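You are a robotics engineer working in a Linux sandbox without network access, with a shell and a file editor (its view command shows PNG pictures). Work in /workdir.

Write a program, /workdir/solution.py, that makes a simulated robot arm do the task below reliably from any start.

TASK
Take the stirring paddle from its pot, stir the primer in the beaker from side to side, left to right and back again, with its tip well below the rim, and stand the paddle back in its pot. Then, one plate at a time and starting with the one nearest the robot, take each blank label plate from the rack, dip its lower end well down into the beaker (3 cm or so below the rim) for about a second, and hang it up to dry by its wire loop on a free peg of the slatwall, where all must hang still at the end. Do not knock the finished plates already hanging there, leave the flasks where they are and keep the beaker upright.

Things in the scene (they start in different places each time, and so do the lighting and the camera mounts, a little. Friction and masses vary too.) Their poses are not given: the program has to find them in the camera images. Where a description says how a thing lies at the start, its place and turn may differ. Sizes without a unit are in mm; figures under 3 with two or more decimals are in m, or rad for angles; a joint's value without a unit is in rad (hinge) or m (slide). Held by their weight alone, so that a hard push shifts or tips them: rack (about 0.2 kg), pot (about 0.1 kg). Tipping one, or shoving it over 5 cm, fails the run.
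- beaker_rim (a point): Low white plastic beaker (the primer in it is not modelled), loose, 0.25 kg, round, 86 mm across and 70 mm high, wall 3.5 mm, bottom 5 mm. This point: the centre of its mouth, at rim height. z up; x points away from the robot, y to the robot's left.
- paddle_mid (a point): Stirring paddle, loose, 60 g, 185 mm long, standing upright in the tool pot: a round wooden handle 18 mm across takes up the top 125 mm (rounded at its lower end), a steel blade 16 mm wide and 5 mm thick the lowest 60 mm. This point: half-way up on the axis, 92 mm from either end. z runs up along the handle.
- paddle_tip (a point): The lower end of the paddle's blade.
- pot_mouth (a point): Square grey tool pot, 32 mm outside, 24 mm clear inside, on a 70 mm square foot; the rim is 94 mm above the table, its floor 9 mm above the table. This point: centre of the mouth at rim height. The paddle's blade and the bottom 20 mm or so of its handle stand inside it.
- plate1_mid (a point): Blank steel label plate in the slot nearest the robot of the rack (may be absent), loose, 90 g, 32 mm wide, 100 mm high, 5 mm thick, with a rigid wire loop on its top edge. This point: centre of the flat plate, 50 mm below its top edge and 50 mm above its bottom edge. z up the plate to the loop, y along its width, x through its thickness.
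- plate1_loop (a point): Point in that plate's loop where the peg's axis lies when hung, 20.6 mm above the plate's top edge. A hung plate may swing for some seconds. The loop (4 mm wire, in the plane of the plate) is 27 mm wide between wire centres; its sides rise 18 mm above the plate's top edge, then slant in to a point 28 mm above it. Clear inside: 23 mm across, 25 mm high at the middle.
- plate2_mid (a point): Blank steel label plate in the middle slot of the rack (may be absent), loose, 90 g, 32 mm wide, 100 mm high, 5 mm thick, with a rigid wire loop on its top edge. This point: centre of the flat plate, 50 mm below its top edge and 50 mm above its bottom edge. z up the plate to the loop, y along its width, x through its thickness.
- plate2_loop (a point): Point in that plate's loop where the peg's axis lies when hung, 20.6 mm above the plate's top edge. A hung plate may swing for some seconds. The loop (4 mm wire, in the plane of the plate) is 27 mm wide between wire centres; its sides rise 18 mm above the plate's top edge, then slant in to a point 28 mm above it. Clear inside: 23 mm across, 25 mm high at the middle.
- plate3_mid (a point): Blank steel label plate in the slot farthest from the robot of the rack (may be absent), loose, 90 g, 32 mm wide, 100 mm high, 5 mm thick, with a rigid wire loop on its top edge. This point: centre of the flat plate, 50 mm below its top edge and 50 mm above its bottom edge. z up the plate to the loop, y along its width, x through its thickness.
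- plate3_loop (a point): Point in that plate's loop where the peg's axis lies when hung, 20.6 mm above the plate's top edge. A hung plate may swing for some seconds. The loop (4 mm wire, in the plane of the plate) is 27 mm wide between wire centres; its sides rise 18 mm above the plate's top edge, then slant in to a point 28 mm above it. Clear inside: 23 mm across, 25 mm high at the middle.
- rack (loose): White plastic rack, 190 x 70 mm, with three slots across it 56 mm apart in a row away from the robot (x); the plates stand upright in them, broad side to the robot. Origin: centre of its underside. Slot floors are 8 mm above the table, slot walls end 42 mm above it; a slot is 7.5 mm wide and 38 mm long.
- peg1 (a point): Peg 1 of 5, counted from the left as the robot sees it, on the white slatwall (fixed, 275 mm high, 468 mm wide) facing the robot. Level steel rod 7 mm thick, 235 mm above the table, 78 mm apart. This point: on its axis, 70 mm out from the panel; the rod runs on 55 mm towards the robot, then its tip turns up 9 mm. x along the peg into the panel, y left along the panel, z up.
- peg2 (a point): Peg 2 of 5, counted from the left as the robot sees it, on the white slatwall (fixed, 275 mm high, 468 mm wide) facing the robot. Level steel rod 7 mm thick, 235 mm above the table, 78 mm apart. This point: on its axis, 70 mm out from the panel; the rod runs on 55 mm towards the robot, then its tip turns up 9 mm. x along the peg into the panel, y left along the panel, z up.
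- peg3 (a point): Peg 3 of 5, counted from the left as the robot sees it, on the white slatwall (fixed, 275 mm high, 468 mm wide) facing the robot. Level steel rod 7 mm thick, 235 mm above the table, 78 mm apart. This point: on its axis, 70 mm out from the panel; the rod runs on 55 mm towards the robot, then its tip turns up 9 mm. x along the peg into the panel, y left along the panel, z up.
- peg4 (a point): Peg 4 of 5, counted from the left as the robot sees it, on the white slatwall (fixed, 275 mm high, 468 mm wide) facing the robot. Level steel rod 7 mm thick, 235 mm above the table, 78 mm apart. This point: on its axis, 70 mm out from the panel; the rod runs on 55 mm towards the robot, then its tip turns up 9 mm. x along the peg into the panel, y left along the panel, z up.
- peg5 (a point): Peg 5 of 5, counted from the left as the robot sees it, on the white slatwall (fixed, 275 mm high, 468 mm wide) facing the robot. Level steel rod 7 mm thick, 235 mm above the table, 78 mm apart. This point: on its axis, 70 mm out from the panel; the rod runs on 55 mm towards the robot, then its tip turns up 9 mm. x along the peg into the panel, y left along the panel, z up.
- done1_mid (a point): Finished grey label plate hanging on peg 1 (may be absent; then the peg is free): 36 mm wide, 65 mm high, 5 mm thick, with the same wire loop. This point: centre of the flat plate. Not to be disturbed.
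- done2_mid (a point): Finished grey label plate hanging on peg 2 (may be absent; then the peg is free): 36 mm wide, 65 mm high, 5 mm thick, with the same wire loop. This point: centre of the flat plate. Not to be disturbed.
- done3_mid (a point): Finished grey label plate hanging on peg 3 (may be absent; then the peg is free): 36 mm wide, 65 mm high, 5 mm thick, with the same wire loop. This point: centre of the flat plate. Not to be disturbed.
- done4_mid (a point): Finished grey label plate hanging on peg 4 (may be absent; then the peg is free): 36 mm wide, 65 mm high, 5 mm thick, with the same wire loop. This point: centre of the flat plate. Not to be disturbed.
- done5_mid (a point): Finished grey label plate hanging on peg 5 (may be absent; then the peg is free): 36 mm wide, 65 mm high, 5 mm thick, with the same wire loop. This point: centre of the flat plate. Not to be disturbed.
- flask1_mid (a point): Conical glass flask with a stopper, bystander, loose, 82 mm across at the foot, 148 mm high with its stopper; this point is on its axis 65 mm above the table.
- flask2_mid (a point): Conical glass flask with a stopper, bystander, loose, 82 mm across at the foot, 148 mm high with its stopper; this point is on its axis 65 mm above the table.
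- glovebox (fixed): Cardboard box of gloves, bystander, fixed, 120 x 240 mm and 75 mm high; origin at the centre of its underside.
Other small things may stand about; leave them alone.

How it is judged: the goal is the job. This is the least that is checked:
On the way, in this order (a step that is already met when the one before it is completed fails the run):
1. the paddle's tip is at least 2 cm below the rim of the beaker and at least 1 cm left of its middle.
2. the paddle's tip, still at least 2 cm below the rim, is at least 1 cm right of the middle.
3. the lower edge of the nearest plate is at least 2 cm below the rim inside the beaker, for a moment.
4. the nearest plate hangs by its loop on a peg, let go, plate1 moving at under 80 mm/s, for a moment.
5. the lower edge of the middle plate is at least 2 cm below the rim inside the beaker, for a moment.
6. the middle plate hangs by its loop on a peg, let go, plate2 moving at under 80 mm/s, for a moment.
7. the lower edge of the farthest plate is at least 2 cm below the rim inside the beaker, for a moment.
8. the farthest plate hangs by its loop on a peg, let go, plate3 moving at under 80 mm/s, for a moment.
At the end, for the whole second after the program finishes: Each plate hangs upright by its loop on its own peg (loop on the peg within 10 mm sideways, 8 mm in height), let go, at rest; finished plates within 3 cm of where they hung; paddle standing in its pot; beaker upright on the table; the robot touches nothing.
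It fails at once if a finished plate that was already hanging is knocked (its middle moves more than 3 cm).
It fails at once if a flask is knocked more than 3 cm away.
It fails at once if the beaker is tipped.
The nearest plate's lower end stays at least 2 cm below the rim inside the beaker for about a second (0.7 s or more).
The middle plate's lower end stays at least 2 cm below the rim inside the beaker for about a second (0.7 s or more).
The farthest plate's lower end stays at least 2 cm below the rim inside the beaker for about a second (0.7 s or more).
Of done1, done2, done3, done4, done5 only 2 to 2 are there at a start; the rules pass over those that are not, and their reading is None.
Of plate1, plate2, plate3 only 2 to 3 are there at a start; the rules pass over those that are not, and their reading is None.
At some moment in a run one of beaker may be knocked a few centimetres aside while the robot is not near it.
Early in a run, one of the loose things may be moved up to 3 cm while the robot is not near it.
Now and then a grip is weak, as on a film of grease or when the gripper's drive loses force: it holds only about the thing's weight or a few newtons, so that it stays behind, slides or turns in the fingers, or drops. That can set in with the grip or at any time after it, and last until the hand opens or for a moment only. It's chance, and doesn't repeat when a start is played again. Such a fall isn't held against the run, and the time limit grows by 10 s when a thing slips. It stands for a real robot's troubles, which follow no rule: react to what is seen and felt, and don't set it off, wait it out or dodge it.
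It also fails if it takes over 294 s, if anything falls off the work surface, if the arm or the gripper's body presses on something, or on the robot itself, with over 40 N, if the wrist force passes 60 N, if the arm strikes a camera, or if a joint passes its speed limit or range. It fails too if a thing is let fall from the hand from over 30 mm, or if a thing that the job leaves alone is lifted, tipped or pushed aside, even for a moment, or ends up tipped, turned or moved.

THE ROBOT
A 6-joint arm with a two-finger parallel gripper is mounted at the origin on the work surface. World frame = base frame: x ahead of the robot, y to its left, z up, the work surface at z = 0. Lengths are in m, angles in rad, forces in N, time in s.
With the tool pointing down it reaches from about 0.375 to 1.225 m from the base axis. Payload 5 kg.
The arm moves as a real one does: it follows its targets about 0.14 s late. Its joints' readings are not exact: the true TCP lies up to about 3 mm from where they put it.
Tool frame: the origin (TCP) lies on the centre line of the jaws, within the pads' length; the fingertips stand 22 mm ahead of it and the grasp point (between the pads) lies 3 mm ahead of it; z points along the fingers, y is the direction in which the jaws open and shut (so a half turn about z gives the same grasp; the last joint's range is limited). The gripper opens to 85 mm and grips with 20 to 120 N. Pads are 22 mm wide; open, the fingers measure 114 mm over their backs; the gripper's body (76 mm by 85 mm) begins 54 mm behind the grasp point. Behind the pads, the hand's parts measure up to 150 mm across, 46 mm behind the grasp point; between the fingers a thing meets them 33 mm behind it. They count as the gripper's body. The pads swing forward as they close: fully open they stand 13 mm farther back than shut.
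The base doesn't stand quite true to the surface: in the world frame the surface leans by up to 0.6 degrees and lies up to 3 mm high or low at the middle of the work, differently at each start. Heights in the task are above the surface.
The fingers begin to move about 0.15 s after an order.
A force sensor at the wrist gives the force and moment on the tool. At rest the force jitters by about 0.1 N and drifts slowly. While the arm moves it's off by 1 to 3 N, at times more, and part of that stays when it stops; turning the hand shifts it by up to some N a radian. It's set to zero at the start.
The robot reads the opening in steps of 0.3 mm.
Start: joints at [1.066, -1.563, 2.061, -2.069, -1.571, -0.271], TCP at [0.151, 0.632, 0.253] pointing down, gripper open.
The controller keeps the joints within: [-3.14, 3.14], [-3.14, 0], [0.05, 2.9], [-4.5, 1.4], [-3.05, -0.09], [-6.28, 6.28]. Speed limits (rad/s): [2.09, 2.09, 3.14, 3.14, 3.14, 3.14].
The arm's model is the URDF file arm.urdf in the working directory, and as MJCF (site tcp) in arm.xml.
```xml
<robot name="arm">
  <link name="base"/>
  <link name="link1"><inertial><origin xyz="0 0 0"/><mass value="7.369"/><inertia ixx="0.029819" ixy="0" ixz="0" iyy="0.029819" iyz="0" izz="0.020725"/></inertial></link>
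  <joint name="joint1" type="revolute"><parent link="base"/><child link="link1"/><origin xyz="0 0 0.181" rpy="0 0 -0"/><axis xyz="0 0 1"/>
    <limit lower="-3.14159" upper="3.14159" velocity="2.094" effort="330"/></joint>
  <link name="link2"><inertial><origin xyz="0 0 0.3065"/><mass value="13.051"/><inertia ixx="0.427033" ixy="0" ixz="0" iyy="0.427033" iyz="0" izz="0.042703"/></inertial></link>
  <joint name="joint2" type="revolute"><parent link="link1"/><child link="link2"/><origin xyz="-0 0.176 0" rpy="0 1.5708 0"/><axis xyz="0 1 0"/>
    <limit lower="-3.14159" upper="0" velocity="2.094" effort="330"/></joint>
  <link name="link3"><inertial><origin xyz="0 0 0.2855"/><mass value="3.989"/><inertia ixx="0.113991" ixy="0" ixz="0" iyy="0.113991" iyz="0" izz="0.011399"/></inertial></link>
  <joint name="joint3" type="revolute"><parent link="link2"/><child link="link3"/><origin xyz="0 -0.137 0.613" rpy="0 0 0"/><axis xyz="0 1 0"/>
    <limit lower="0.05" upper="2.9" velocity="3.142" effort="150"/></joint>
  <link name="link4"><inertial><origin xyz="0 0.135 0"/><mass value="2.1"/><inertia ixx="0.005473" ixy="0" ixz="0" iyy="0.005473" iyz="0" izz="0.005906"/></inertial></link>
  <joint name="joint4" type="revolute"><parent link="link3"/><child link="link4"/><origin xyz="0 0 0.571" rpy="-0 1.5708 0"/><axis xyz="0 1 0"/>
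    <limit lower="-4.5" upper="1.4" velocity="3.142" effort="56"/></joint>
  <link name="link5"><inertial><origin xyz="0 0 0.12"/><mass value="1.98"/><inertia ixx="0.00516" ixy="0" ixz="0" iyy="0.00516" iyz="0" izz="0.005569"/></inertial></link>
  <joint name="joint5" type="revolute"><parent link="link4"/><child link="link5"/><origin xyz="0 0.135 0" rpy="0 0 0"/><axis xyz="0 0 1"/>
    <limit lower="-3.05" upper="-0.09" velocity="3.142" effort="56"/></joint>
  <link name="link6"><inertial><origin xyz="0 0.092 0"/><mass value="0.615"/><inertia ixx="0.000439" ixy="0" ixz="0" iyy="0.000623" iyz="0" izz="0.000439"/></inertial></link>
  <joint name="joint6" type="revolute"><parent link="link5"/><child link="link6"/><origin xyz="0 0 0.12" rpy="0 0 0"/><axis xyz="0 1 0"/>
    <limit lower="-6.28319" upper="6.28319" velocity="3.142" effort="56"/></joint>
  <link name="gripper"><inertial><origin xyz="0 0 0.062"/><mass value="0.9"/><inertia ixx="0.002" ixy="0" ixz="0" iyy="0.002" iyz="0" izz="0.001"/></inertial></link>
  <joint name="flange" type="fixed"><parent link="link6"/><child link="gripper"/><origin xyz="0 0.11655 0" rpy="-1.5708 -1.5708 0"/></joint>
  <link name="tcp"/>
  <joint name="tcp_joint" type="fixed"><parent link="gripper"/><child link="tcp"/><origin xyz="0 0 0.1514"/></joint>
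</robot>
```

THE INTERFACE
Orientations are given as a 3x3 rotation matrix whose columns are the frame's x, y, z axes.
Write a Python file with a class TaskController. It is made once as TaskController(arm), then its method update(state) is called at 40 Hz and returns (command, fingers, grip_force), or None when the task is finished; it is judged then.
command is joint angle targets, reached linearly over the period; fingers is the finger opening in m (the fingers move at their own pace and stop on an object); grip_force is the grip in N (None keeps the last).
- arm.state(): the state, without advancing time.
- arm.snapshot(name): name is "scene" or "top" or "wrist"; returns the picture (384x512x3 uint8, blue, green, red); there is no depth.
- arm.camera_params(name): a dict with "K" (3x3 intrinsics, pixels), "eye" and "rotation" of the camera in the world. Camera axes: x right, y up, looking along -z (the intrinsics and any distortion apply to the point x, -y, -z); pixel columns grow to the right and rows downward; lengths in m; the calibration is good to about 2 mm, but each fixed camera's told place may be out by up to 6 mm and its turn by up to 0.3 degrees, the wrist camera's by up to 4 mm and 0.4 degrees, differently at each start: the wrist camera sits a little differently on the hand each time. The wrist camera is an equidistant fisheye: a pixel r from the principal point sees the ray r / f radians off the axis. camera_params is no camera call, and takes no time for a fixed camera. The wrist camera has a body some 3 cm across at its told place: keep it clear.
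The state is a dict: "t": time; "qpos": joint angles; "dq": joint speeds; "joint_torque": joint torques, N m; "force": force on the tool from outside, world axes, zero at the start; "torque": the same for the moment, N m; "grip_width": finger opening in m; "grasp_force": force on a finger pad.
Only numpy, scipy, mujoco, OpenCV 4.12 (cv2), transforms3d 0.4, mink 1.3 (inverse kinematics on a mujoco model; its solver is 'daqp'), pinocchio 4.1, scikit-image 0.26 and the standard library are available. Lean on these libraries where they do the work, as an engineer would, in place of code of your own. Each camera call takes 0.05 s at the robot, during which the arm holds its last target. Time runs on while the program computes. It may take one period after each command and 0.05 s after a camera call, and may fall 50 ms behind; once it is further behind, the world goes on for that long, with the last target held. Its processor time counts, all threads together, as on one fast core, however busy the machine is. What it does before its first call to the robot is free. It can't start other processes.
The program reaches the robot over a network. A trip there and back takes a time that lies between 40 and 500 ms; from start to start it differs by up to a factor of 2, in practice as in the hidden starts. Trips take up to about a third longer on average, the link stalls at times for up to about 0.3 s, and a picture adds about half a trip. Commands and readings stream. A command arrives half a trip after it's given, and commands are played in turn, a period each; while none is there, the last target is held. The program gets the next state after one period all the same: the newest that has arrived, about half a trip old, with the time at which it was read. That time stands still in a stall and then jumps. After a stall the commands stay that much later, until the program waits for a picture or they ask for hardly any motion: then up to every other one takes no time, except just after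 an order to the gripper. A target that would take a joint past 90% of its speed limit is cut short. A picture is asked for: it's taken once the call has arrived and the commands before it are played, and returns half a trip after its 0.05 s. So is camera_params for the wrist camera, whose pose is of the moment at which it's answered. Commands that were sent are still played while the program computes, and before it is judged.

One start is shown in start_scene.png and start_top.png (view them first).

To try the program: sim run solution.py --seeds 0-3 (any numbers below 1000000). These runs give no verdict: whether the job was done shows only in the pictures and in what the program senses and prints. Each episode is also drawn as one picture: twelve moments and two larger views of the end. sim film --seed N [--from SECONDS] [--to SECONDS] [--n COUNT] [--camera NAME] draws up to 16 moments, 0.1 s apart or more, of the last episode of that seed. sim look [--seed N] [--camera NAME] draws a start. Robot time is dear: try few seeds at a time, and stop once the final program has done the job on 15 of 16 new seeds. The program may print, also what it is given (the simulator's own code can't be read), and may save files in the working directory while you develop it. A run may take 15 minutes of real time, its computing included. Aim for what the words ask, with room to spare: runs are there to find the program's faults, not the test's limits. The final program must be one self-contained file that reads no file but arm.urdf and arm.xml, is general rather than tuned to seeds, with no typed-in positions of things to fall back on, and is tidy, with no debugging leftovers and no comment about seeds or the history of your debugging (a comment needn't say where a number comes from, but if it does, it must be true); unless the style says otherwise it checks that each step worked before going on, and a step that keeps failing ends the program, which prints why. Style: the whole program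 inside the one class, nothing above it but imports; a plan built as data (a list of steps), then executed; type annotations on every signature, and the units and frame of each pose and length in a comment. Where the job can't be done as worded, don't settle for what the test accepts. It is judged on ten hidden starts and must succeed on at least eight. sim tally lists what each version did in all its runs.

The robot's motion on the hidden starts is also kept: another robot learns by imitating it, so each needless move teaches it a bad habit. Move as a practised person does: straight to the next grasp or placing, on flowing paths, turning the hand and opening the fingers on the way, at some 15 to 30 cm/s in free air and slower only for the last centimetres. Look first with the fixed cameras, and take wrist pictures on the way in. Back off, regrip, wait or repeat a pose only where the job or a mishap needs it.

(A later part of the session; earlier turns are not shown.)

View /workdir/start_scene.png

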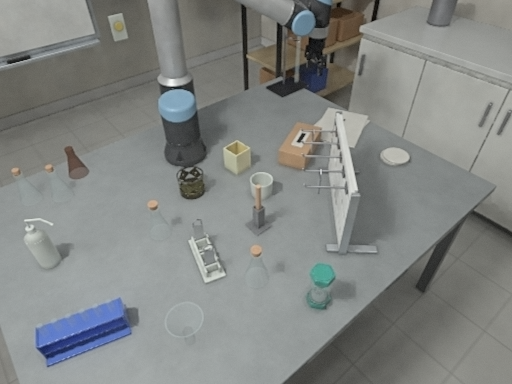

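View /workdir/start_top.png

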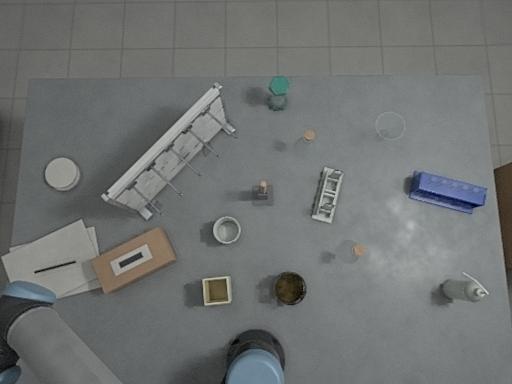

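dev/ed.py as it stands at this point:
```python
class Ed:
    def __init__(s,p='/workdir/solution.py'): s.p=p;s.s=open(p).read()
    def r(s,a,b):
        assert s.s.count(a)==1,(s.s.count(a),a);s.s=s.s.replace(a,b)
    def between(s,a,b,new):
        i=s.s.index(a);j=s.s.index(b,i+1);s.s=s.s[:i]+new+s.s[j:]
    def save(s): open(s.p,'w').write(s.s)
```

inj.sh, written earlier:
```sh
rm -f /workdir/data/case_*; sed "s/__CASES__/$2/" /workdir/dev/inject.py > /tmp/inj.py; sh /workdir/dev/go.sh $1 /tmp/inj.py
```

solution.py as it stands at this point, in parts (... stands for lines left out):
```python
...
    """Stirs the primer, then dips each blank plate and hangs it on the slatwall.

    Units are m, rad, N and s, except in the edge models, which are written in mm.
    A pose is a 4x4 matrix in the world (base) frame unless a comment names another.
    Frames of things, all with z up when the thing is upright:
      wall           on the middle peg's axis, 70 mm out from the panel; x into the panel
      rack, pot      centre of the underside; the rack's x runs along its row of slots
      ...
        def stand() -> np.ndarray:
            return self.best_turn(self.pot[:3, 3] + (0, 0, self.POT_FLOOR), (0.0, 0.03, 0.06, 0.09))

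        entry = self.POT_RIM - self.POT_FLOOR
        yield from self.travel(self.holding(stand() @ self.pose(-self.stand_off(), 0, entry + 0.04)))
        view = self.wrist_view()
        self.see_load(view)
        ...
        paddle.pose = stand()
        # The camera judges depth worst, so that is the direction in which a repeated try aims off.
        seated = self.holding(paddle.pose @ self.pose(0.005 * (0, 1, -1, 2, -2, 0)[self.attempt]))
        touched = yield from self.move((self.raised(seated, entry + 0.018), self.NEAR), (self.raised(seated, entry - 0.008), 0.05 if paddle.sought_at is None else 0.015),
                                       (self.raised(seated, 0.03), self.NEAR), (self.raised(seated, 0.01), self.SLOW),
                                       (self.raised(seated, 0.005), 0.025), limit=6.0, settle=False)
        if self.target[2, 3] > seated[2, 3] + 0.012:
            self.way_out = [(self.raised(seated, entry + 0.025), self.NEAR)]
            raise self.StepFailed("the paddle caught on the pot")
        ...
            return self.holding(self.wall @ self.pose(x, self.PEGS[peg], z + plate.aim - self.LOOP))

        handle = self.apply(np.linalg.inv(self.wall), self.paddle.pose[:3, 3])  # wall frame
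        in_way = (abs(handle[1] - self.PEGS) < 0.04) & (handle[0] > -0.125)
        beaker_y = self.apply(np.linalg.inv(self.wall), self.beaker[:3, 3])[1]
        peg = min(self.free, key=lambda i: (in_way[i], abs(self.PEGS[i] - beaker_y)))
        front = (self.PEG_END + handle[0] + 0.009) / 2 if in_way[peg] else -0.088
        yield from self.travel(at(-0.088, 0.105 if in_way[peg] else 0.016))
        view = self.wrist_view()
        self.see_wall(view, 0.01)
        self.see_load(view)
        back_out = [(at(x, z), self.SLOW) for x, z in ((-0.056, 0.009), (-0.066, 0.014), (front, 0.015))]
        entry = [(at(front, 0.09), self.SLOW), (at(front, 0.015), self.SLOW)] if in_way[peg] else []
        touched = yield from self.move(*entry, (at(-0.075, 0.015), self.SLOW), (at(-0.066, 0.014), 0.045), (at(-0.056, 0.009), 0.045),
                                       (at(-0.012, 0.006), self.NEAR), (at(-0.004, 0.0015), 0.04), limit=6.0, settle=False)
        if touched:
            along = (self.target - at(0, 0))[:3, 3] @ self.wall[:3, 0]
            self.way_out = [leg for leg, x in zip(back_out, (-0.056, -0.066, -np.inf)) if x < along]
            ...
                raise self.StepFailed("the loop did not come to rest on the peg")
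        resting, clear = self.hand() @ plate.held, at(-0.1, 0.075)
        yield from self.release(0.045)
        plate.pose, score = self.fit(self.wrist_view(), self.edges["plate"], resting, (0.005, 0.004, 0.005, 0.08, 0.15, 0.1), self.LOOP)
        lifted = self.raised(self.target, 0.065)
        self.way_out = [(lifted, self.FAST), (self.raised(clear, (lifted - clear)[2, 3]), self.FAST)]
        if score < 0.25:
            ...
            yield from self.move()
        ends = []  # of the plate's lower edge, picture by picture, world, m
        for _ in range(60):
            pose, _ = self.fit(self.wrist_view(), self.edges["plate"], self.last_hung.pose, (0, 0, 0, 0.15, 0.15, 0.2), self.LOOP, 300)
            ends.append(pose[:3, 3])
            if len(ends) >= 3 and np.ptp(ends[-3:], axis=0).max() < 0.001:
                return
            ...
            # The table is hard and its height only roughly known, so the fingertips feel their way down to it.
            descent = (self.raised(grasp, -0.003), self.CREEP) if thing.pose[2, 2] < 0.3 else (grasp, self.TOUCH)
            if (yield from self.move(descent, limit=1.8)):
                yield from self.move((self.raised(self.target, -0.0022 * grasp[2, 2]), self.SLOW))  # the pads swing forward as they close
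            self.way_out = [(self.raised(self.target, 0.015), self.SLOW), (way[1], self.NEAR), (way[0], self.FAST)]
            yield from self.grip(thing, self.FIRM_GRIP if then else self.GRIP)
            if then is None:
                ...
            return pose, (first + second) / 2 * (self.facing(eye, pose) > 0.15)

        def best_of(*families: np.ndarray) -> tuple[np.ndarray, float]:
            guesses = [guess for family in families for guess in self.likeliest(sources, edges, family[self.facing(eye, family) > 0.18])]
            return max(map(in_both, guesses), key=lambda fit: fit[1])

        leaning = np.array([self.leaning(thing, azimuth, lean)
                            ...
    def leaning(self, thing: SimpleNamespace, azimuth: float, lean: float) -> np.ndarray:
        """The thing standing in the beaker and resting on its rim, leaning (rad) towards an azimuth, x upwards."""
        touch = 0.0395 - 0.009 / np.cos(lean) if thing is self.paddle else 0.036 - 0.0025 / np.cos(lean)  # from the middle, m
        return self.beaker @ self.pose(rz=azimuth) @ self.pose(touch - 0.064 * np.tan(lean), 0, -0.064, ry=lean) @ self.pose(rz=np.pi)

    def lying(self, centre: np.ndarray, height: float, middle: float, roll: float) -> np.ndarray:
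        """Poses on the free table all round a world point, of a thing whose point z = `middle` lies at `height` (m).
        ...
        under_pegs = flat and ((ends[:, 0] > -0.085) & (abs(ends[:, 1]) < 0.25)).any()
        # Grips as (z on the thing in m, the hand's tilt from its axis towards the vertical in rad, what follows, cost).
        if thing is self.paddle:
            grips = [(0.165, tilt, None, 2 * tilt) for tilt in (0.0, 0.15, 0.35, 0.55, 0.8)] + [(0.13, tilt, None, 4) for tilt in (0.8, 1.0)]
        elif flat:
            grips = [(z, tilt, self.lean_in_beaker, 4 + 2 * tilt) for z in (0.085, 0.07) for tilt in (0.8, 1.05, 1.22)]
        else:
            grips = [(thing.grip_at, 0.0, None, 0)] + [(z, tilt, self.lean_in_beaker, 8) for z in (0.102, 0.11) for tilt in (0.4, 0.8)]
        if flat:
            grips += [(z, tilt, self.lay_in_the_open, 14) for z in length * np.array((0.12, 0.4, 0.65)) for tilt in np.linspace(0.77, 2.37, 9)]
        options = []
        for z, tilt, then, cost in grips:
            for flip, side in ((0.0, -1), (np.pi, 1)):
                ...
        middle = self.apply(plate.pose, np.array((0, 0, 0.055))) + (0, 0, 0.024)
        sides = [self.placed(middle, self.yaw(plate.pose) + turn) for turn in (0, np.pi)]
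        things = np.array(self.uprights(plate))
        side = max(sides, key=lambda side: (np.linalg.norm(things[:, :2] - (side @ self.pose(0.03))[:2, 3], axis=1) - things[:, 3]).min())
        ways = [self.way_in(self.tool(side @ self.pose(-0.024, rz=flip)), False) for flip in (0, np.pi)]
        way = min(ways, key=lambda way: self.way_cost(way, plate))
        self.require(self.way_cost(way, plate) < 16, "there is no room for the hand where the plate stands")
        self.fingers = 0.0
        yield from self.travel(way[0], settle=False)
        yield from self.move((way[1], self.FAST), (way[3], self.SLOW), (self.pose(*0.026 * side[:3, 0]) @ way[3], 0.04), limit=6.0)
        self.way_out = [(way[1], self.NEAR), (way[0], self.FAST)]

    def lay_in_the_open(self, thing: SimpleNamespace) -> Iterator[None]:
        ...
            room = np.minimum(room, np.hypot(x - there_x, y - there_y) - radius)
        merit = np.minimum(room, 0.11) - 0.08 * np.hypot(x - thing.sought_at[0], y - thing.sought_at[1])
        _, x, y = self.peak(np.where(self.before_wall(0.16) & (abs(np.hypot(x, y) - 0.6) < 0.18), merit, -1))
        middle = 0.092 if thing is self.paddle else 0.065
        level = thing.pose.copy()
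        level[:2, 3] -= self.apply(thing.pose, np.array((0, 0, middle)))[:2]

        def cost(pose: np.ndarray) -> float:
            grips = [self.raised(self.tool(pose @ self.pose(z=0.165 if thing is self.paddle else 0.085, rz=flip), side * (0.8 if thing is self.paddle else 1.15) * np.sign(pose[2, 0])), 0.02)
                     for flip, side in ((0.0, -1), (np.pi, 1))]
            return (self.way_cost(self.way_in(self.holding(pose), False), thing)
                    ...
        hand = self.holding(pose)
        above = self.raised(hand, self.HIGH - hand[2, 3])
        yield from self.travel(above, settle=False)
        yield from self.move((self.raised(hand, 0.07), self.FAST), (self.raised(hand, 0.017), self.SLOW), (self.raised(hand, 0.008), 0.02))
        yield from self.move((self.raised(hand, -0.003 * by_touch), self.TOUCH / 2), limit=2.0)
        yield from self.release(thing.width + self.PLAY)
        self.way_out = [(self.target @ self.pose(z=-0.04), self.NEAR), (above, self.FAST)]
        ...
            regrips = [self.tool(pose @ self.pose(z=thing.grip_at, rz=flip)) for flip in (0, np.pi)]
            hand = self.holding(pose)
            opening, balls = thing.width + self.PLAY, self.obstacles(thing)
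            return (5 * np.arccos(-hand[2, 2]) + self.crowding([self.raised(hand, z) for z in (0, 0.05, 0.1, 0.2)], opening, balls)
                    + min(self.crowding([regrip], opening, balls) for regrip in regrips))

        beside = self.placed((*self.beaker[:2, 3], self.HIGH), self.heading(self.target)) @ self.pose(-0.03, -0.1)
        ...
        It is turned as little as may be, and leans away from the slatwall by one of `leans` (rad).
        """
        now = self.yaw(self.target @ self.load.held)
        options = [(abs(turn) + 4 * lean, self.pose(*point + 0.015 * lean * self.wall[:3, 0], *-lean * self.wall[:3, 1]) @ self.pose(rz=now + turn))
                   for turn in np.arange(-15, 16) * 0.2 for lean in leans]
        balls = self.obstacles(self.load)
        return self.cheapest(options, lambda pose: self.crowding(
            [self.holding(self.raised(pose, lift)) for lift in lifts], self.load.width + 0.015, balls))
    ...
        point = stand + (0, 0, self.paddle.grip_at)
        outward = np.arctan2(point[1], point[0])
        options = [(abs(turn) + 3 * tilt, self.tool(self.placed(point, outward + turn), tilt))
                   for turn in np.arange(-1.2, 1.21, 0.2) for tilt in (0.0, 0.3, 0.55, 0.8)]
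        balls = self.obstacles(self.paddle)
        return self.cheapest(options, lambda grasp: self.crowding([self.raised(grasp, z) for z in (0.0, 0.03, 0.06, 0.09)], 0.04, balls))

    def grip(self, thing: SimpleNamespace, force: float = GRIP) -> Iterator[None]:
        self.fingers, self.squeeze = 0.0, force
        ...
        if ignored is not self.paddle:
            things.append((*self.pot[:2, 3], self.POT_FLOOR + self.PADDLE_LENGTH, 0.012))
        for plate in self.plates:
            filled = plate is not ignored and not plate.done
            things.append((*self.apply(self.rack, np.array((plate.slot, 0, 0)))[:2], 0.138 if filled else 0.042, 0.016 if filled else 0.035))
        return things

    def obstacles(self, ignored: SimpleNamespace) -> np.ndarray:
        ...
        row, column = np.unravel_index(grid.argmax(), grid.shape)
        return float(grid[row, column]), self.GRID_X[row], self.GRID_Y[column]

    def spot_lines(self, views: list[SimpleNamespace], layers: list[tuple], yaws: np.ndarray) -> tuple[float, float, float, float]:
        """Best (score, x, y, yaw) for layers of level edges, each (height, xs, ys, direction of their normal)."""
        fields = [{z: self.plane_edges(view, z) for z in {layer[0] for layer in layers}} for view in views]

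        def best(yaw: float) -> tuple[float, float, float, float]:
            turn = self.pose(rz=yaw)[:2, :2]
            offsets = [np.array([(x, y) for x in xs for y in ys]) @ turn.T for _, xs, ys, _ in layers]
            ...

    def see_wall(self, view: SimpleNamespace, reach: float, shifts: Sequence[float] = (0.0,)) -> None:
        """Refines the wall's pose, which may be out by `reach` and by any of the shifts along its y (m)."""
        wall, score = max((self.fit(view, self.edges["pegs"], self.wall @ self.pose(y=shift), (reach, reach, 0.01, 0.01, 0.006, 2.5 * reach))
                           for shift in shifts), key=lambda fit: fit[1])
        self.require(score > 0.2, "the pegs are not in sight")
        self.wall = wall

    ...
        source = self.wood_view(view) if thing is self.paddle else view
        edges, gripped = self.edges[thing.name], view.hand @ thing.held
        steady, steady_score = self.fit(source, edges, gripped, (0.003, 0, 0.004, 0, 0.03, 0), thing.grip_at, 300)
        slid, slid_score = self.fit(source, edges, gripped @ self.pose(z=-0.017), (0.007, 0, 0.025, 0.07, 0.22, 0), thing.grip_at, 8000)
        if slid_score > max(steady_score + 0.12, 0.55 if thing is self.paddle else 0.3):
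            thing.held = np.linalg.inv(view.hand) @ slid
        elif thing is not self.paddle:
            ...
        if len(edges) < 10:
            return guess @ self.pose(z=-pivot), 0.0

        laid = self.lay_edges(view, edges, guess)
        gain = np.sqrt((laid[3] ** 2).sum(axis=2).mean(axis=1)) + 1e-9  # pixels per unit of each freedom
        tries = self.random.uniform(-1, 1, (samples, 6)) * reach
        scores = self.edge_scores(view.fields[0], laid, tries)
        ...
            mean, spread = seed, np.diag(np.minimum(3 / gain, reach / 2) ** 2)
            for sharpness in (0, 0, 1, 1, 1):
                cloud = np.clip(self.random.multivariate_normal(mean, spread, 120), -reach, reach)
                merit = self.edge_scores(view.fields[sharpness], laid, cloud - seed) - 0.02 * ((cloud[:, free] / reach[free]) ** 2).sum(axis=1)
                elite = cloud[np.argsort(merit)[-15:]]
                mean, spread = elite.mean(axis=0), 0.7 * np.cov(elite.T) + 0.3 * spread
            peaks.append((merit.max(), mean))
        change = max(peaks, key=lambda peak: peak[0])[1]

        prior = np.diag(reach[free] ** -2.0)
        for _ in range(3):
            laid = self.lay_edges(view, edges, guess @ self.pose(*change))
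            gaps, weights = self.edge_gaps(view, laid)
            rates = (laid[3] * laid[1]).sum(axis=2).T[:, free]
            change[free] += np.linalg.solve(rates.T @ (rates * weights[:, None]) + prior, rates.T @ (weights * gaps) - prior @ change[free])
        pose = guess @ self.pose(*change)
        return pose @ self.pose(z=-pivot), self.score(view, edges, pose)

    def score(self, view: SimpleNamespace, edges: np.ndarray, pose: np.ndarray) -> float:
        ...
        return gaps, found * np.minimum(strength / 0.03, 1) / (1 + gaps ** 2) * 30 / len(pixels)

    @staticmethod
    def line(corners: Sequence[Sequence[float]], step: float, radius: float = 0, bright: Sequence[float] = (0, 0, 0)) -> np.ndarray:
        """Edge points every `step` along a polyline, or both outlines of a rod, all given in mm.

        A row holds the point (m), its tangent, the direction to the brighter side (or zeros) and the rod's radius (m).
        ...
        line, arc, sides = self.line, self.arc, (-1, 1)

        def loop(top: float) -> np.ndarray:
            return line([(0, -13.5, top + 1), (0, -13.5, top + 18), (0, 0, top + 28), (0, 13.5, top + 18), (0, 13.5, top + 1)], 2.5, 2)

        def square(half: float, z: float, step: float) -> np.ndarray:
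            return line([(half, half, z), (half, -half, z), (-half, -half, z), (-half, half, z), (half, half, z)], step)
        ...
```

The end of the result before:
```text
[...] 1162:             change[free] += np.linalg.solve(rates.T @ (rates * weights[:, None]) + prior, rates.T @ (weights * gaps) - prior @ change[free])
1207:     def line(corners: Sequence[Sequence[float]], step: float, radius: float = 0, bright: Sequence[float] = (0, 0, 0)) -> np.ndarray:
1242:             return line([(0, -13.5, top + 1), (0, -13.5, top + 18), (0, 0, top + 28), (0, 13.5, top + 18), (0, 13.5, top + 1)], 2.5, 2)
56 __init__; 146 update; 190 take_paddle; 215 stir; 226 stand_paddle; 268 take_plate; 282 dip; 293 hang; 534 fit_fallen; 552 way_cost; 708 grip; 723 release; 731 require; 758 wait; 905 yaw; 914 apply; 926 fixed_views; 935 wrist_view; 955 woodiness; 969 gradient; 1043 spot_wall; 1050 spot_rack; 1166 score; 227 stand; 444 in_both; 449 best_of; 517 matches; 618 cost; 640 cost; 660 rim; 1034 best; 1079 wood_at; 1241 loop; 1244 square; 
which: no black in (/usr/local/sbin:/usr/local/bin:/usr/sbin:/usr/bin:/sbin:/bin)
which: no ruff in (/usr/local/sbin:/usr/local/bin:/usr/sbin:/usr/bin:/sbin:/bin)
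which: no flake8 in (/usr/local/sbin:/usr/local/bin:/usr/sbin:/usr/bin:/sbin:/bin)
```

```bash
cd /workdir/dev && python - <<'E'
from ed import Ed
import re
e=Ed()
def doc(name,text):
    m=re.search(r'    def %s\(.*?\) -> [^\n]*:\n'%name,e.s,re.S);assert m,name
    e.s=e.s[:m.end()]+'        """%s"""\n'%text+e.s[m.end():]
for n,t in dict(update="One period's joint targets (rad), finger opening (m) and grip (N), or None at the end.",
 take_paddle="Looks at the handle on the way in and grips it near its top.",
 stir="Moves the tip from left to right and back, deep in the beaker.",
 stand_paddle="Looks at the pot again, slides the paddle in and lets go just above its floor.",
 take_plate="Grips the plate across its edges, just below the loop.",
 dip="Holds the plate's lower end deep in the beaker for about a second.",
 hang="Threads the loop over the nearest free peg, lowers it until it is felt to rest, and sees that it hangs.",
 fit_fallen="Refines a fallen thing's pose in the freedoms that the way it rests leaves it; also gives the score.",
 way_cost="How crowded and how slanted a way in (TCP poses) is.",
 grip="Closes the fingers with a force (N) and checks that they stop at the thing's width.",
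 release="Opens the fingers to an opening (m) and checks that they get there.",
 yaw="The direction of a pose's x axis, rad from the world's x.",
 apply="Points (m) in a pose's own frame, expressed in the frame in which the pose is given.",
 fixed_views="Views from both fixed cameras; `wanted` masks out the glove box.",
 woodiness="Per pixel, how much redder than blue it is, compared with most of the picture.",
 spot_wall="The wall's pose, from its five pegs and its top edge.",
 spot_rack="The rack's pose, from the edges of its foot and of its row of slots.",
 score="How well a model's edges at a pose meet the picture's, up to 1.").items(): doc(n,t)
e.between("        touched = yield from self.move((self.raised(seated, entry + 0.018)","        if self.target[2, 3] > seated",'''        entering = 0.05 if paddle.sought_at is None else 0.015  # m/s; after a fall it sits less surely in the hand
        legs = (entry + 0.018, self.NEAR), (entry - 0.008, entering), (0.03, self.NEAR), (0.01, self.SLOW), (0.005, 0.025)
        yield from self.move(*[(self.raised(seated, z), speed) for z, speed in legs], limit=6.0, settle=False)
''')
e.r("        entry = self.POT_RIM - self.POT_FLOOR\n","        entry = self.POT_RIM - self.POT_FLOOR  # the tip's height above the pot's floor as it enters, m\n")
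e.between("        touched = yield from self.move(*entry,","        if touched:",'''        legs = ((-0.075, 0.015, self.SLOW), (-0.066, 0.014, 0.045), (-0.056, 0.009, 0.045),  # along the upturned tip
                (-0.012, 0.006, self.NEAR), (-0.004, 0.0015, 0.04))
        touched = yield from self.move(*entry, *[(at(x, z), speed) for x, z, speed in legs], limit=6.0, settle=False)
''')
e.r('''        in_way = (abs(handle[1] - self.PEGS) < 0.04) & (handle[0] > -0.125)
''','''        in_way = (abs(handle[1] - self.PEGS) < 0.04) & (handle[0] > -0.125)  # per peg: the paddle stands close before it
''')
e.r('''else -0.088
''','''else -0.088  # the plate's x before the peg, m
''')
e.r('''self.edges["plate"], resting, (0.005,''','''self.edges["plate"], resting,
                                     (0.005,''')
e.r('''self.last_hung.pose, (0, 0, 0, 0.15''','''self.last_hung.pose,
                               (0, 0, 0, 0.15''')
e.r('''                yield from self.move((self.raised(self.target, -0.0022 * grasp[2, 2]), self.SLOW))  # the pads swing forward as they close
''','''                swing = -0.0022 * grasp[2, 2]  # by which the pads come down as they close, m
                yield from self.move((self.raised(self.target, swing), self.SLOW))
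''')
e.r("guesses = [guess for family in families for guess","guesses = [guess for family in families\n                       for guess")
e.r('''        return self.beaker @ self.pose(rz=azimuth) @ self.pose(touch - 0.064 * np.tan(lean), 0, -0.064, ry=lean) @ self.pose(rz=np.pi)
''','''        foot = self.pose(touch - 0.064 * np.tan(lean), 0, -0.064, ry=lean)
        return self.beaker @ self.pose(rz=azimuth) @ foot @ self.pose(rz=np.pi)
''')
e.r("0.55, 0.8)] + [(0.13,","0.55, 0.8)]\n            grips += [(0.13,")
e.r("None, 0)] + [(z, tilt","None, 0)]\n            grips += [(z, tilt")
e.r("self.lay_in_the_open, 14) for z","self.lay_in_the_open, 14)\n                      for z")
e.r('''        side = max(sides, key=lambda side: (np.linalg.norm(things[:, :2] - (side @ self.pose(0.03))[:2, 3], axis=1) - things[:, 3]).min())
''','''        side = max(sides, key=lambda side: min(
            np.linalg.norm(things[:, :2] - (side @ self.pose(0.03))[:2, 3], axis=1) - things[:, 3]))
''')
e.r('''        yield from self.move((way[1], self.FAST), (way[3], self.SLOW), (self.pose(*0.026 * side[:3, 0]) @ way[3], 0.04), limit=6.0)
''','''        pushed = self.pose(*0.026 * side[:3, 0]) @ way[3]
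        yield from self.move((way[1], self.FAST), (way[3], self.SLOW), (pushed, 0.04), limit=6.0)
''')
e.r('''        middle = 0.092 if thing is self.paddle else 0.065
''','''        # The z of its middle and of the next grip (own frame, m), and that grip's tilt (rad).
        middle, grip_at, tilt = (0.092, 0.165, 0.8) if thing is self.paddle else (0.065, 0.085, 1.15)
''')
e.r("z=0.165 if thing is self.paddle else 0.085, rz=flip), side * (0.8 if thing is self.paddle else 1.15) *","z=grip_at, rz=flip), side * tilt *")
e.r("(self.raised(hand, 0.017), self.SLOW), (self","(self.raised(hand, 0.017), self.SLOW),\n                             (self")
e.r('''np.arccos(-hand[2, 2]) + self.crowding([self.raised(hand, z)''','''np.arccos(-hand[2, 2])
                    + self.crowding([self.raised(hand, z)''')
e.r('''        options = [(abs(turn) + 4 * lean, self.pose(*point + 0.015 * lean * self.wall[:3, 0], *-lean * self.wall[:3, 1]) @ self.pose(rz=now + turn))
                   for turn in np.arange(-15, 16) * 0.2 for lean in leans]
''','''        leant = {lean: self.pose(*point + 0.015 * lean * self.wall[:3, 0], *-lean * self.wall[:3, 1]) for lean in leans}
        options = [(abs(turn) + 4 * lean, leant[lean] @ self.pose(rz=now + turn))
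                   for turn in np.arange(-15, 16) * 0.2 for lean in leans]
''')
e.r("lambda grasp: self.crowding([self.raised(grasp, z)","lambda grasp: self.crowding(\n            [self.raised(grasp, z)")
e.r('''            filled = plate is not ignored and not plate.done
            things.append((*self.apply(self.rack, np.array((plate.slot, 0, 0)))[:2], 0.138 if filled else 0.042, 0.016 if filled else 0.035))
''','''            x, y, _ = self.apply(self.rack, np.array((plate.slot, 0, 0)))
            things.append((x, y, 0.042, 0.035) if plate is ignored or plate.done else (x, y, 0.138, 0.016))
''')
e.r("layers: list[tuple], yaws: np.ndarray) -> tuple[float, float, float, float]:","layers: list[tuple], yaws: np.ndarray) -> tuple[float, ...]:")
e.r("def best(yaw: float) -> tuple[float, float, float, float]:","def best(yaw: float) -> tuple[float, ...]:")
e.r('''"""Best (score, x, y, yaw) for layers of level edges, each (height, xs, ys, direction of their normal)."""''','''"""The best (score, x, y, yaw), world, m and rad, for a pattern of level edges.

        Each layer is (height above the table, xs, ys, direction of the edges' normal), own frame, m and rad.
        """''')
e.r('''        wall, score = max((self.fit(view, self.edges["pegs"], self.wall @ self.pose(y=shift), (reach, reach, 0.01, 0.01, 0.006, 2.5 * reach))
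                           for shift in shifts), key=lambda fit: fit[1])
''','''        bounds = (reach, reach, 0.01, 0.01, 0.006, 2.5 * reach)
        fits = [self.fit(view, self.edges["pegs"], self.wall @ self.pose(y=shift), bounds) for shift in shifts]
        wall, score = max(fits, key=lambda fit: fit[1])
''')
e.r("self.pose(z=-0.017), (0.007,","self.pose(z=-0.017),\n                                    (0.007,")
e.r('''laid, cloud - seed) - 0.02 * (''','''laid, cloud - seed)
                merit -= 0.02 * (''')
e.s=re.sub(r'\bseed\b','start',e.s)
e.r('''            change[free] += np.linalg.solve(rates.T @ (rates * weights[:, None]) + prior, rates.T @ (weights * gaps) - prior @ change[free])
''','''            change[free] += np.linalg.solve(rates.T @ (rates * weights[:, None]) + prior,
                                            rates.T @ (weights * gaps) - prior @ change[free])
''')
e.r("radius: float = 0, bright:","radius: float = 0,\n             bright:")
e.r('''            return line([(0, -13.5, top + 1), (0, -13.5, top + 18), (0, 0, top + 28), (0, 13.5, top + 18), (0, 13.5, top + 1)], 2.5, 2)
''','''            return line([(0, y, top + z) for y, z in ((-13.5, 1), (-13.5, 18), (0, 28), (13.5, 18), (13.5, 1))], 2.5, 2)
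''')
e.r('''        laid = self.lay_edges(view, edges, guess)
        gain''','''        # Random tries find the likeliest peaks, and shrinking clouds of tries climb them.
        laid = self.lay_edges(view, edges, guess)
        gain''')
e.r('''        prior = np.diag(reach''','''        # Gauss-Newton steps onto the edges' crests finish the fit.
        prior = np.diag(reach''')
e.r('''    A pose is a 4x4 matrix in the world (base) frame unless a comment names another.
''','''    A pose is a 4x4 matrix in the world (base) frame unless a comment names another;
    in `frame @ self.pose(...)` the shift and turn are in that frame's own axes.
    Steps are generators that yield once a period.
''')
e.save()
E
cd ..; pyflakes solution.py; awk 'length>130{print NR": "$0}' solution.py; sed -n 14,360p solution.py
```

```bash
cd /workdir; sed 's/^        if s.op and any.*//' dev/inject.py >/dev/null; sh dev/inj.sh 14-17 "[('dip',1.6,10),('stir',1.0,10),('dip',2.7,50),('stir',2.6,60)]"
```

```text
class TaskController:
    """Stirs the primer, then dips each blank plate and hangs it on the slatwall.

    Units are m, rad, N and s, except in the edge models, which are written in mm.
    A pose is a 4x4 matrix in the world (base) frame unless a comment names another;
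    in `frame @ self.pose(...)` the shift and turn are in that frame's own axes.
    Steps are generators that yield once a period.
    Frames of things, all with z up when the thing is upright:
      wall           on the middle peg's axis, 70 mm out from the panel; x into the panel
      rack, pot      centre of the underside; the rack's x runs along its row of slots
      beaker         centre of the rim
      plate, paddle  middle of the lower end; x points to the wrist camera's side of the hand
    """

    class StepFailed(Exception):
        """A step's check did not pass."""

    class Dropped(StepFailed):
        """The thing is no longer between the fingers."""

    PERIOD = 0.025  # s
    FAST, NEAR, SLOW, TOUCH, CREEP = 0.27, 0.12, 0.06, 0.008, 0.0015  # TCP speeds, m/s
    TURN_SPEED = 1.2  # rad/s
    GRIP, FIRM_GRIP = 30.0, 45.0  # N; the light grip gives way before a collision can do harm
    TRIES = 6  # per step

    PEGS = np.arange(2, -3, -1) * 0.078  # y of pegs 1 to 5, wall frame, m
    PEG_HEIGHT = 0.235  # above the table, m
    PEG_END = -0.069  # x of the front of a peg's upturned tip, wall frame, m
    SLOTS = (-0.056, 0.0, 0.056)  # x, rack frame, m
    SLOT_FLOOR, POT_FLOOR, POT_RIM, BEAKER_RIM = 0.008, 0.009, 0.094, 0.070  # above the table, m
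    LOOP = 0.1206  # z of the peg's axis in a hung plate's frame, m
    PADDLE_LENGTH = 0.185  # m
    HIGH = 0.3  # TCP height that is clear of everything, m
    PLAY = 0.014  # by how much the jaws are wider than a fallen thing, m
    BARE = 0.6  # edge score above which a slot's walls count as uncovered
    DEPTH = 0.035  # how far below the beaker's rim a lower end goes, m

    CELL = 0.003  # of the grid on which the fixed cameras search the table, m
    GRID_X, GRID_Y = np.arange(0.25, 1.0, CELL), np.arange(-0.7, 0.7, CELL)  # world, m
    IN_REACH = np.hypot(GRID_X[:, None], GRID_Y) > 0.35

    # ------------------------------------------------------------------ plan

    def __init__(self, arm: Any) -> None:
        cv2.setNumThreads(1)
        self.arm = arm
        model = mujoco.MjModel.from_xml_path("arm.xml")
        self.solver, self.sensed = mink.Configuration(model), mink.Configuration(model)
        self.ik_task = mink.FrameTask("tcp", "site", position_cost=1.0, orientation_cost=1.0)
        self.ik_limits = [mink.ConfigurationLimit(model)]
        self.random = np.random.default_rng(0)
        self.edges = self.edge_models()

        self.state = arm.state()
        self.solver.update(self.state["qpos"])
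        self.target = self.hand()  # the TCP pose last commanded
        self.fingers, self.squeeze = self.state["grip_width"], self.GRIP  # the opening (m) and grip (N) last commanded
        self.way_out: list[tuple[np.ndarray, float]] = []  # legs (TCP pose, m/s) that begin the next move
        self.jolt = np.zeros(3)  # the force that last stopped a move, world, N
        self.load: SimpleNamespace | None = None  # the thing in the hand
        self.gripped_width = 0.0  # the opening at which the fingers stopped on the load, m
        self.attempt = 0  # how often the present step has failed

        # Set by the survey, and refined by later looks.
        self.wrist: dict = {}  # the wrist camera's parameters
        self.mount = np.eye(4)  # the wrist camera's pose, tool frame
        self.wall = self.rack = self.pot = self.beaker = np.eye(4)
        self.flasks: list[tuple[float, float]] = []  # x and y, world, m
        self.glovebox = np.zeros((0, 2))  # x and y of points all over it, world, m
        self.overview: SimpleNamespace | None = None  # the first view from the top camera
        self.rack_seen_from: np.ndarray | None = None  # a TCP pose
        self.free: list[int] = []  # indices of the pegs with nothing on them

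        self.paddle = self.new_thing("paddle", 0.018, 0.168)
        self.plates = [self.new_thing("plate", 0.032, 0.102, slot) for slot in self.SLOTS]
        self.last_hung: SimpleNamespace | None = None
        self.program = self.execute(self.plan())

    @staticmethod
    def new_thing(name: str, width: float, grip_at: float, slot: float = 0.0) -> SimpleNamespace:
        """The record of a thing to be handled."""
        return SimpleNamespace(
            name=name,
            width=width,  # between the jaws, m
            grip_at=grip_at,  # z of the TCP, own frame, m
            slot=slot,  # x of a plate's slot, rack frame, m
            bareness=0.0,  # edge score of the less plain of that slot's walls
            pose=None,  # when last seen at rest
            held=None,  # its pose while gripped, tool frame
            sought_at=None,  # where to look for it if it was dropped, world, m
            aim=0.0,  # correction to a plate's height at the peg, m
            absent=False,
            treated=False,  # it has been in the primer
            done=False)

    def plan(self) -> list[tuple[str, Callable[..., Iterator[None]], SimpleNamespace | None]]:
        """The job as a list of (description, action, thing handled)."""
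        steps = [("survey the table", self.survey, None),
                 ("find the free pegs", self.inspect_wall, None),
                 ("take the paddle", self.take_paddle, self.paddle),
                 ("stir", self.stir, self.paddle),
                 ("stand the paddle in its pot", self.stand_paddle, self.paddle),
                 ("look into the rack", self.inspect_rack, None)]
        for number, plate in enumerate(self.plates, 1):
            steps += [(f"take plate {number}", self.take_plate, plate),
                      (f"dip plate {number}", self.dip, plate),
                      (f"hang plate {number}", self.hang, plate)]
        return steps + [("see that the plates hang still", self.finish, None)]

    def execute(self, steps: list[tuple]) -> Iterator[None]:
        """Runs the steps in turn; a dropped thing sends the plan back to the step that takes it."""
        failures = [0] * len(steps)
        index = 0
        while index < len(steps):
            description, action, thing = steps[index]
            self.attempt = failures[index]
            try:
                if thing is None:
                    yield from action()
                elif not thing.done:
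                    yield from action(thing)
                index += 1
            except self.StepFailed as failure:
                failures[index] += 1
                print(f"{self.state['t']:.1f} s: could not {description}: {failure}")
                if failures[index] >= self.TRIES:
                    print(f"Stopping: the step '{description}' failed {self.TRIES} times.")
                    return
                if isinstance(failure, self.Dropped):
                    self.load, thing.sought_at = None, self.apply(self.hand(), thing.held[:3, 3])
                    index = next(i for i, step in enumerate(steps) if step[2] is thing)
        print(f"{self.state['t']:.1f} s: done, {sum(not plate.absent for plate in self.plates)} plates hung.")

    def update(self, state: dict) -> tuple[np.ndarray, float, float] | None:
        """One period's joint targets (rad), finger opening (m) and grip (N), or None at the end."""
        self.state = state
        try:
            next(self.program)
        except StopIteration:
            return None
        return self.solver.q, self.fingers, self.squeeze

    # ----------------------------------------------------------------- steps

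    def survey(self) -> Iterator[None]:
        """Finds everything roughly with the fixed cameras, and calibrates the wrist camera on the pads."""
        views = self.fixed_views()
        self.wrist = self.arm.camera_params("wrist")
        self.mount = np.linalg.inv(self.hand()) @ self.camera_pose(self.wrist)
        view = self.wrist_view()
        pads, score = self.fit(view, self.pad_edges(self.state["grip_width"]), view.hand, (0.008, 0.008, 0.008, 0, 0, 0))
        self.require(score > 0.5, "the wrist camera does not see the pads")
        self.mount = np.linalg.inv(pads) @ view.pose
        self.wall = self.spot_wall(views)
        self.pot, self.flasks = self.spot_paddle_and_flasks(views)
        self.overview = views[0]
        rows, columns = np.nonzero(self.on_plane(views[0], 1 - views[0].wanted, 0.075)[::6, ::6] > 0.5)
        self.glovebox = np.c_[self.GRID_X[6 * rows], self.GRID_Y[6 * columns]]
        panel = self.apply(self.wall, np.array([(x, y, z) for x in (0.06, 0.1) for y in (-0.24, 0.24) for z in (-0.235, 0.04)]))
        for view in views:
            cv2.fillConvexPoly(view.wanted, cv2.convexHull(np.int32(self.project(view, panel))), 0.0)
            view.wanted *= cv2.blur(self.woodiness(view), (3, 3)) > -0.3  # nothing blue
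        self.rack, self.beaker = self.spot_rack(views), self.spot_beaker(views)
        yield

    def inspect_wall(self) -> Iterator[None]:
        """On the way to the pot, faces the slatwall to see which two pegs are taken."""
        self.fingers = 0.04
        yield from self.move((self.tool(self.wall @ self.pose(-0.21, 0.0, 0.10), 0.55), self.FAST))
        view = self.wrist_view()
        self.see_wall(view, 0.025, (-0.078, 0.0, 0.078))
        hanging = [self.wall @ self.pose(0.015, y) for y in self.PEGS]
        scores = [self.fit(view, self.edges["finished"], pose, (0.04, 0.001, 0.002, 0, 0, 0.15), samples=300)[1]
                  for pose in hanging]
        order = np.argsort(scores)
        self.require(scores[order[3]] > scores[order[2]] + 0.04, "cannot tell which pegs are taken")
        self.free = [int(peg) for peg in order[:3]]

    def take_paddle(self, paddle: SimpleNamespace) -> Iterator[None]:
        """Looks at the handle on the way in and grips it near its top."""
        if self.strayed(paddle, self.pot):
            return (yield from self.retrieve(paddle))
        self.fingers = 0.04
        floor = self.pot[:3, 3] + (0, 0, self.POT_FLOOR)
        grasp = self.paddle_grasp(floor)
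        yield from self.travel(self.raised(grasp @ self.pose(-0.015), 0.075))
        view = self.wrist_view()
        guess = self.placed(floor, self.yaw(grasp))
        stand, score = self.fit(self.wood_view(view), self.edges["handle top"], guess, (0.045, 0.045, 0.003, 0, 0, 0))
        if score < 0.5 and paddle.sought_at is not None:
            return (yield from self.retrieve(paddle))
        self.require(score > 0.5, "the paddle is not in sight")
        guess = self.placed(stand[:3, 3] - (0, 0, self.POT_FLOOR), 0.0)
        self.pot, _ = self.fit(view, self.edges["pot"], guess, (0.012, 0.012, 0.002, 0, 0, np.pi / 4))
        paddle.pose = stand
        if paddle.treated:  # it slid home by itself
            paddle.done = True
            return
        grasp = self.paddle_grasp(stand[:3, 3])
        paddle.pose = self.placed(stand[:3, 3], self.yaw(grasp))
        yield from self.move((self.raised(grasp, 0.04), self.NEAR), (grasp, self.NEAR), settle=False)
        self.way_out = [(self.raised(grasp, 0.125), self.FAST)]
        yield from self.grip(paddle)

    def stir(self, paddle: SimpleNamespace) -> Iterator[None]:
        """Moves the tip from left to right and back, deep in the beaker."""
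        if paddle.treated:
            return
        rim = yield from self.reach_beaker()
        left, right = (self.holding(self.pose(y=y, z=-self.DEPTH) @ rim) for y in (0.021, -0.021))  # world y
        touched = yield from self.move((self.raised(left, self.DEPTH), self.NEAR), (left, self.NEAR), (right, self.SLOW),
                                       (left, self.SLOW), limit=8.0, settle=False)
        self.way_out = [(self.holding(self.raised(rim, 0.05)), self.NEAR)]
        self.require(not touched, "the paddle met the beaker")
        paddle.treated = True

    def stand_paddle(self, paddle: SimpleNamespace) -> Iterator[None]:
        """Looks at the pot again, slides the paddle in and lets go just above its floor."""
        def stand() -> np.ndarray:
            return self.best_turn(self.pot[:3, 3] + (0, 0, self.POT_FLOOR), (0.0, 0.03, 0.06, 0.09))

        entry = self.POT_RIM - self.POT_FLOOR  # the tip's height above the pot's floor as it enters, m
        yield from self.travel(self.holding(stand() @ self.pose(-self.stand_off(), 0, entry + 0.04)))
        view = self.wrist_view()
        self.see_load(view)
        pot, score = self.fit(view, self.edges["pot"], self.pot, (0.04, 0.04, 0.002, 0, 0, 0.3), samples=5000)
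        self.require(score > 0.25, "the pot is not in sight")
        self.pot = pot
        paddle.pose = stand()
        # The camera judges depth worst, so that is the direction in which a repeated try aims off.
        seated = self.holding(paddle.pose @ self.pose(0.005 * (0, 1, -1, 2, -2, 0)[self.attempt]))
        entering = 0.05 if paddle.sought_at is None else 0.015  # m/s; after a fall it sits less surely in the hand
        legs = (entry + 0.018, self.NEAR), (entry - 0.008, entering), (0.03, self.NEAR), (0.01, self.SLOW), (0.005, 0.025)
        yield from self.move(*[(self.raised(seated, z), speed) for z, speed in legs], limit=6.0, settle=False)
        if self.target[2, 3] > seated[2, 3] + 0.012:
            self.way_out = [(self.raised(seated, entry + 0.025), self.NEAR)]
            raise self.StepFailed("the paddle caught on the pot")
        yield from self.release(0.04)
        paddle.done = True
        self.way_out = [(self.raised(self.target, 0.06), self.FAST)]

    def inspect_rack(self, x: float = -0.045) -> Iterator[None]:
        """From above the point x (rack frame, m), sees which slots are filled and how the plates stand."""
        self.fingers = 0.052
        yield from self.travel(self.tool(self.rack @ self.pose(x, 0, 0.182)))
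        view = self.wrist_view()
        rack, score = self.fit(view, self.edges["rack"], self.rack, (0.04, 0.04, 0.008, 0, 0, 0.2), samples=5000)
        self.require(score > 0.35, "the rack is not in sight")
        self.rack, self.rack_seen_from = rack, self.target
        waiting = [plate for plate in self.plates if not plate.done]
        for plate in waiting:
            slot = self.rack @ self.pose(plate.slot, 0, self.SLOT_FLOOR)
            # A plate hides one of its slot's two white walls.
            plate.bareness = min(self.score(view, self.edges["slot wall"], slot @ self.pose(x)) for x in (-0.00675, 0.00675))
            plate.pose, _ = self.fit(view, self.edges["plate top"], slot, (0.001, 0.003, 0.001, 0, 0.04, 0), samples=300)
        barest = max(waiting, key=lambda plate: plate.bareness)
        if barest.bareness > self.BARE and barest.sought_at is None and not any(plate.absent for plate in self.plates):
            barest.done = barest.absent = True

    def take_plate(self, plate: SimpleNamespace) -> Iterator[None]:
        """Grips the plate across its edges, just below the loop."""
        if self.strayed(plate, self.rack @ self.pose(plate.slot)):
            return (yield from self.retrieve(plate))
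        if self.rack_seen_from is not self.target:
            yield from self.inspect_rack(plate.slot)
        if plate.absent:
            return
        if plate.sought_at is not None and plate.bareness > self.BARE:
            return (yield from self.retrieve(plate))
        grasp = self.tool(plate.pose @ self.pose(z=plate.grip_at))
        yield from self.move((self.raised(grasp, 0.045), self.NEAR), (grasp, self.NEAR), settle=False)
        self.way_out = [(self.raised(grasp, 0.07), self.NEAR)]
        yield from self.grip(plate)

    def dip(self, plate: SimpleNamespace) -> Iterator[None]:
        """Holds the plate's lower end deep in the beaker for about a second."""
        if plate.treated:
            return
        rim = yield from self.reach_beaker()
        touched = yield from self.move((self.holding(self.raised(rim, 0.005)), self.NEAR),
                                       (self.holding(self.raised(rim, -self.DEPTH)), self.NEAR), limit=8.0, settle=False)
        self.way_out = [(self.holding(self.raised(rim, 0.04)), self.FAST)]
        self.require(not touched, "the plate met the beaker")
        yield from self.wait(0.85)
        plate.treated = True

    def hang(self, plate: SimpleNamespace) -> Iterator[None]:
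        """Threads the loop over the nearest free peg, lowers it until it is felt to rest, and sees that it hangs."""
        def at(x: float, z: float) -> np.ndarray:
            """TCP pose that puts the loop at x and z (m) from the peg's point, wall frame."""
            return self.holding(self.wall @ self.pose(x, self.PEGS[peg], z + plate.aim - self.LOOP))

        handle = self.apply(np.linalg.inv(self.wall), self.paddle.pose[:3, 3])  # wall frame
        in_way = (abs(handle[1] - self.PEGS) < 0.04) & (handle[0] > -0.125)  # per peg: the paddle stands close before it
        beaker_y = self.apply(np.linalg.inv(self.wall), self.beaker[:3, 3])[1]
        peg = min(self.free, key=lambda i: (in_way[i], abs(self.PEGS[i] - beaker_y)))
        front = (self.PEG_END + handle[0] + 0.009) / 2 if in_way[peg] else -0.088  # the plate's x before the peg, m
        yield from self.travel(at(-0.088, 0.105 if in_way[peg] else 0.016))
        view = self.wrist_view()
        self.see_wall(view, 0.01)
        self.see_load(view)
        back_out = [(at(x, z), self.SLOW) for x, z in ((-0.056, 0.009), (-0.066, 0.014), (front, 0.015))]
        entry = [(at(front, 0.09), self.SLOW), (at(front, 0.015), self.SLOW)] if in_way[peg] else []
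        legs = ((-0.075, 0.015, self.SLOW), (-0.066, 0.014, 0.045), (-0.056, 0.009, 0.045),  # along the upturned tip
                (-0.012, 0.006, self.NEAR), (-0.004, 0.0015, 0.04))
        touched = yield from self.move(*entry, *[(at(x, z), speed) for x, z, speed in legs], limit=6.0, settle=False)
        if touched:
            along = (self.target - at(0, 0))[:3, 3] @ self.wall[:3, 0]
            self.way_out = [leg for leg, x in zip(back_out, (-0.056, -0.066, -np.inf)) if x < along]
            plate.aim += np.copysign(0.003, self.jolt[2])
            raise self.StepFailed("the loop caught on the peg")
        touched = yield from self.move((at(-0.004, -0.007), self.TOUCH), limit=2.0)
        if not touched:  # a weak grip lets the plate come to rest unfelt
            self.see_load(self.wrist_view())
            if abs((self.hand() - at(-0.004, 0))[2, 3]) > 0.004:
                self.way_out = back_out
                raise self.StepFailed("the loop did not come to rest on the peg")
        resting, clear = self.hand() @ plate.held, at(-0.1, 0.075)
        yield from self.release(0.045)
        plate.pose, score = self.fit(self.wrist_view(), self.edges["plate"], resting,
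                                     (0.005, 0.004, 0.005, 0.08, 0.15, 0.1), self.LOOP)
        lifted = self.raised(self.target, 0.065)
        self.way_out = [(lifted, self.FAST), (self.raised(clear, (lifted - clear)[2, 3]), self.FAST)]
        if score < 0.25:
            raise self.Dropped("the plate does not hang on the peg")
        self.free.remove(peg)
        self.last_hung, plate.done = plate, True

    def finish(self) -> Iterator[None]:
        """Lifts the hand clear and watches the last plate until it has stopped swinging."""
        self.way_out = self.way_out[:1]
        if self.way_out:
            yield from self.move()
        ends = []  # of the plate's lower edge, picture by picture, world, m
        for _ in range(60):
            pose, _ = self.fit(self.wrist_view(), self.edges["plate"], self.last_hung.pose,
                               (0, 0, 0, 0.15, 0.15, 0.2), self.LOOP, 300)
            ends.append(pose[:3, 3])
            if len(ends) >= 3 and np.ptp(ends[-3:], axis=0).max() < 0.001:
                return
            yield from self.wait(0.05)
        raise self.StepFailed("the last plate is still swinging")

    # -------------------------------------------------------- dropped things

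    @staticmethod
```

```text
seed 14: ran (84.93 s, 6.86 s of it while the program computed)
  peaks (forces smoothed over 0.04 s; joint_speed as a share of its limit): {'wrist_N': 28.06, 'joint_speed': 0.48}
  printed:
    LOG 222361220
    CASE ('dip', 1.6, 10)
    22.4 s: could not dip plate 1: the plate slipped out of the fingers
    58.5 s: could not take plate 1: the plate is not where it seemed to lie
seed 15: ran (91.44 s, 14.67 s of it while the program computed)
  peaks (forces smoothed over 0.04 s; joint_speed as a share of its limit): {'wrist_N': 10.62, 'joint_speed': 0.51}
  printed:
    LOG 222361220
    CASE ('stir', 1.0, 10)
    9.0 s: could not stir: the paddle slipped out of the fingers
    47.9 s: could not take the paddle: the fingers closed to 3 mm
    67.8 s: could not take the paddle: the fingers closed to 3 mm
    89.8 s: could not take the paddle: the fingers closed to 3 mm
seed 16: ran (76.82 s, 4.58 s of it while the program computed)
  peaks (forces smoothed over 0.04 s; joint_speed as a share of its limit): {'wrist_N': 31.06, 'joint_speed': 0.48}
  printed:
    LOG 222361617
    CASE ('dip', 2.7, 50)
    24.0 s: could not dip plate 1: the plate slipped out of the fingers
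    69.1 s: could not hang plate 1: the loop caught on the peg
    72.0 s: could not hang plate 1: the loop caught on the peg
    75.2 s: could not hang plate 1: the loop caught on the peg
seed 17: ran (18.15 s, 0.69 s of it while the program computed)
  peaks (forces smoothed over 0.04 s; joint_speed as a share of its limit): {'wrist_N': 2.25, 'joint_speed': 0.43}
  printed:
    LOG 222361616
    CASE ('stir', 2.6, 60)
seed 14 drawn, picture: /workdir/pics/film_78_14.png
seed 15 drawn, picture: /workdir/pics/film_78_15.png
seed 16 drawn, picture: /workdir/pics/film_78_16.png
seed 17 drawn, picture: /workdir/pics/film_78_17.png
4 run
```

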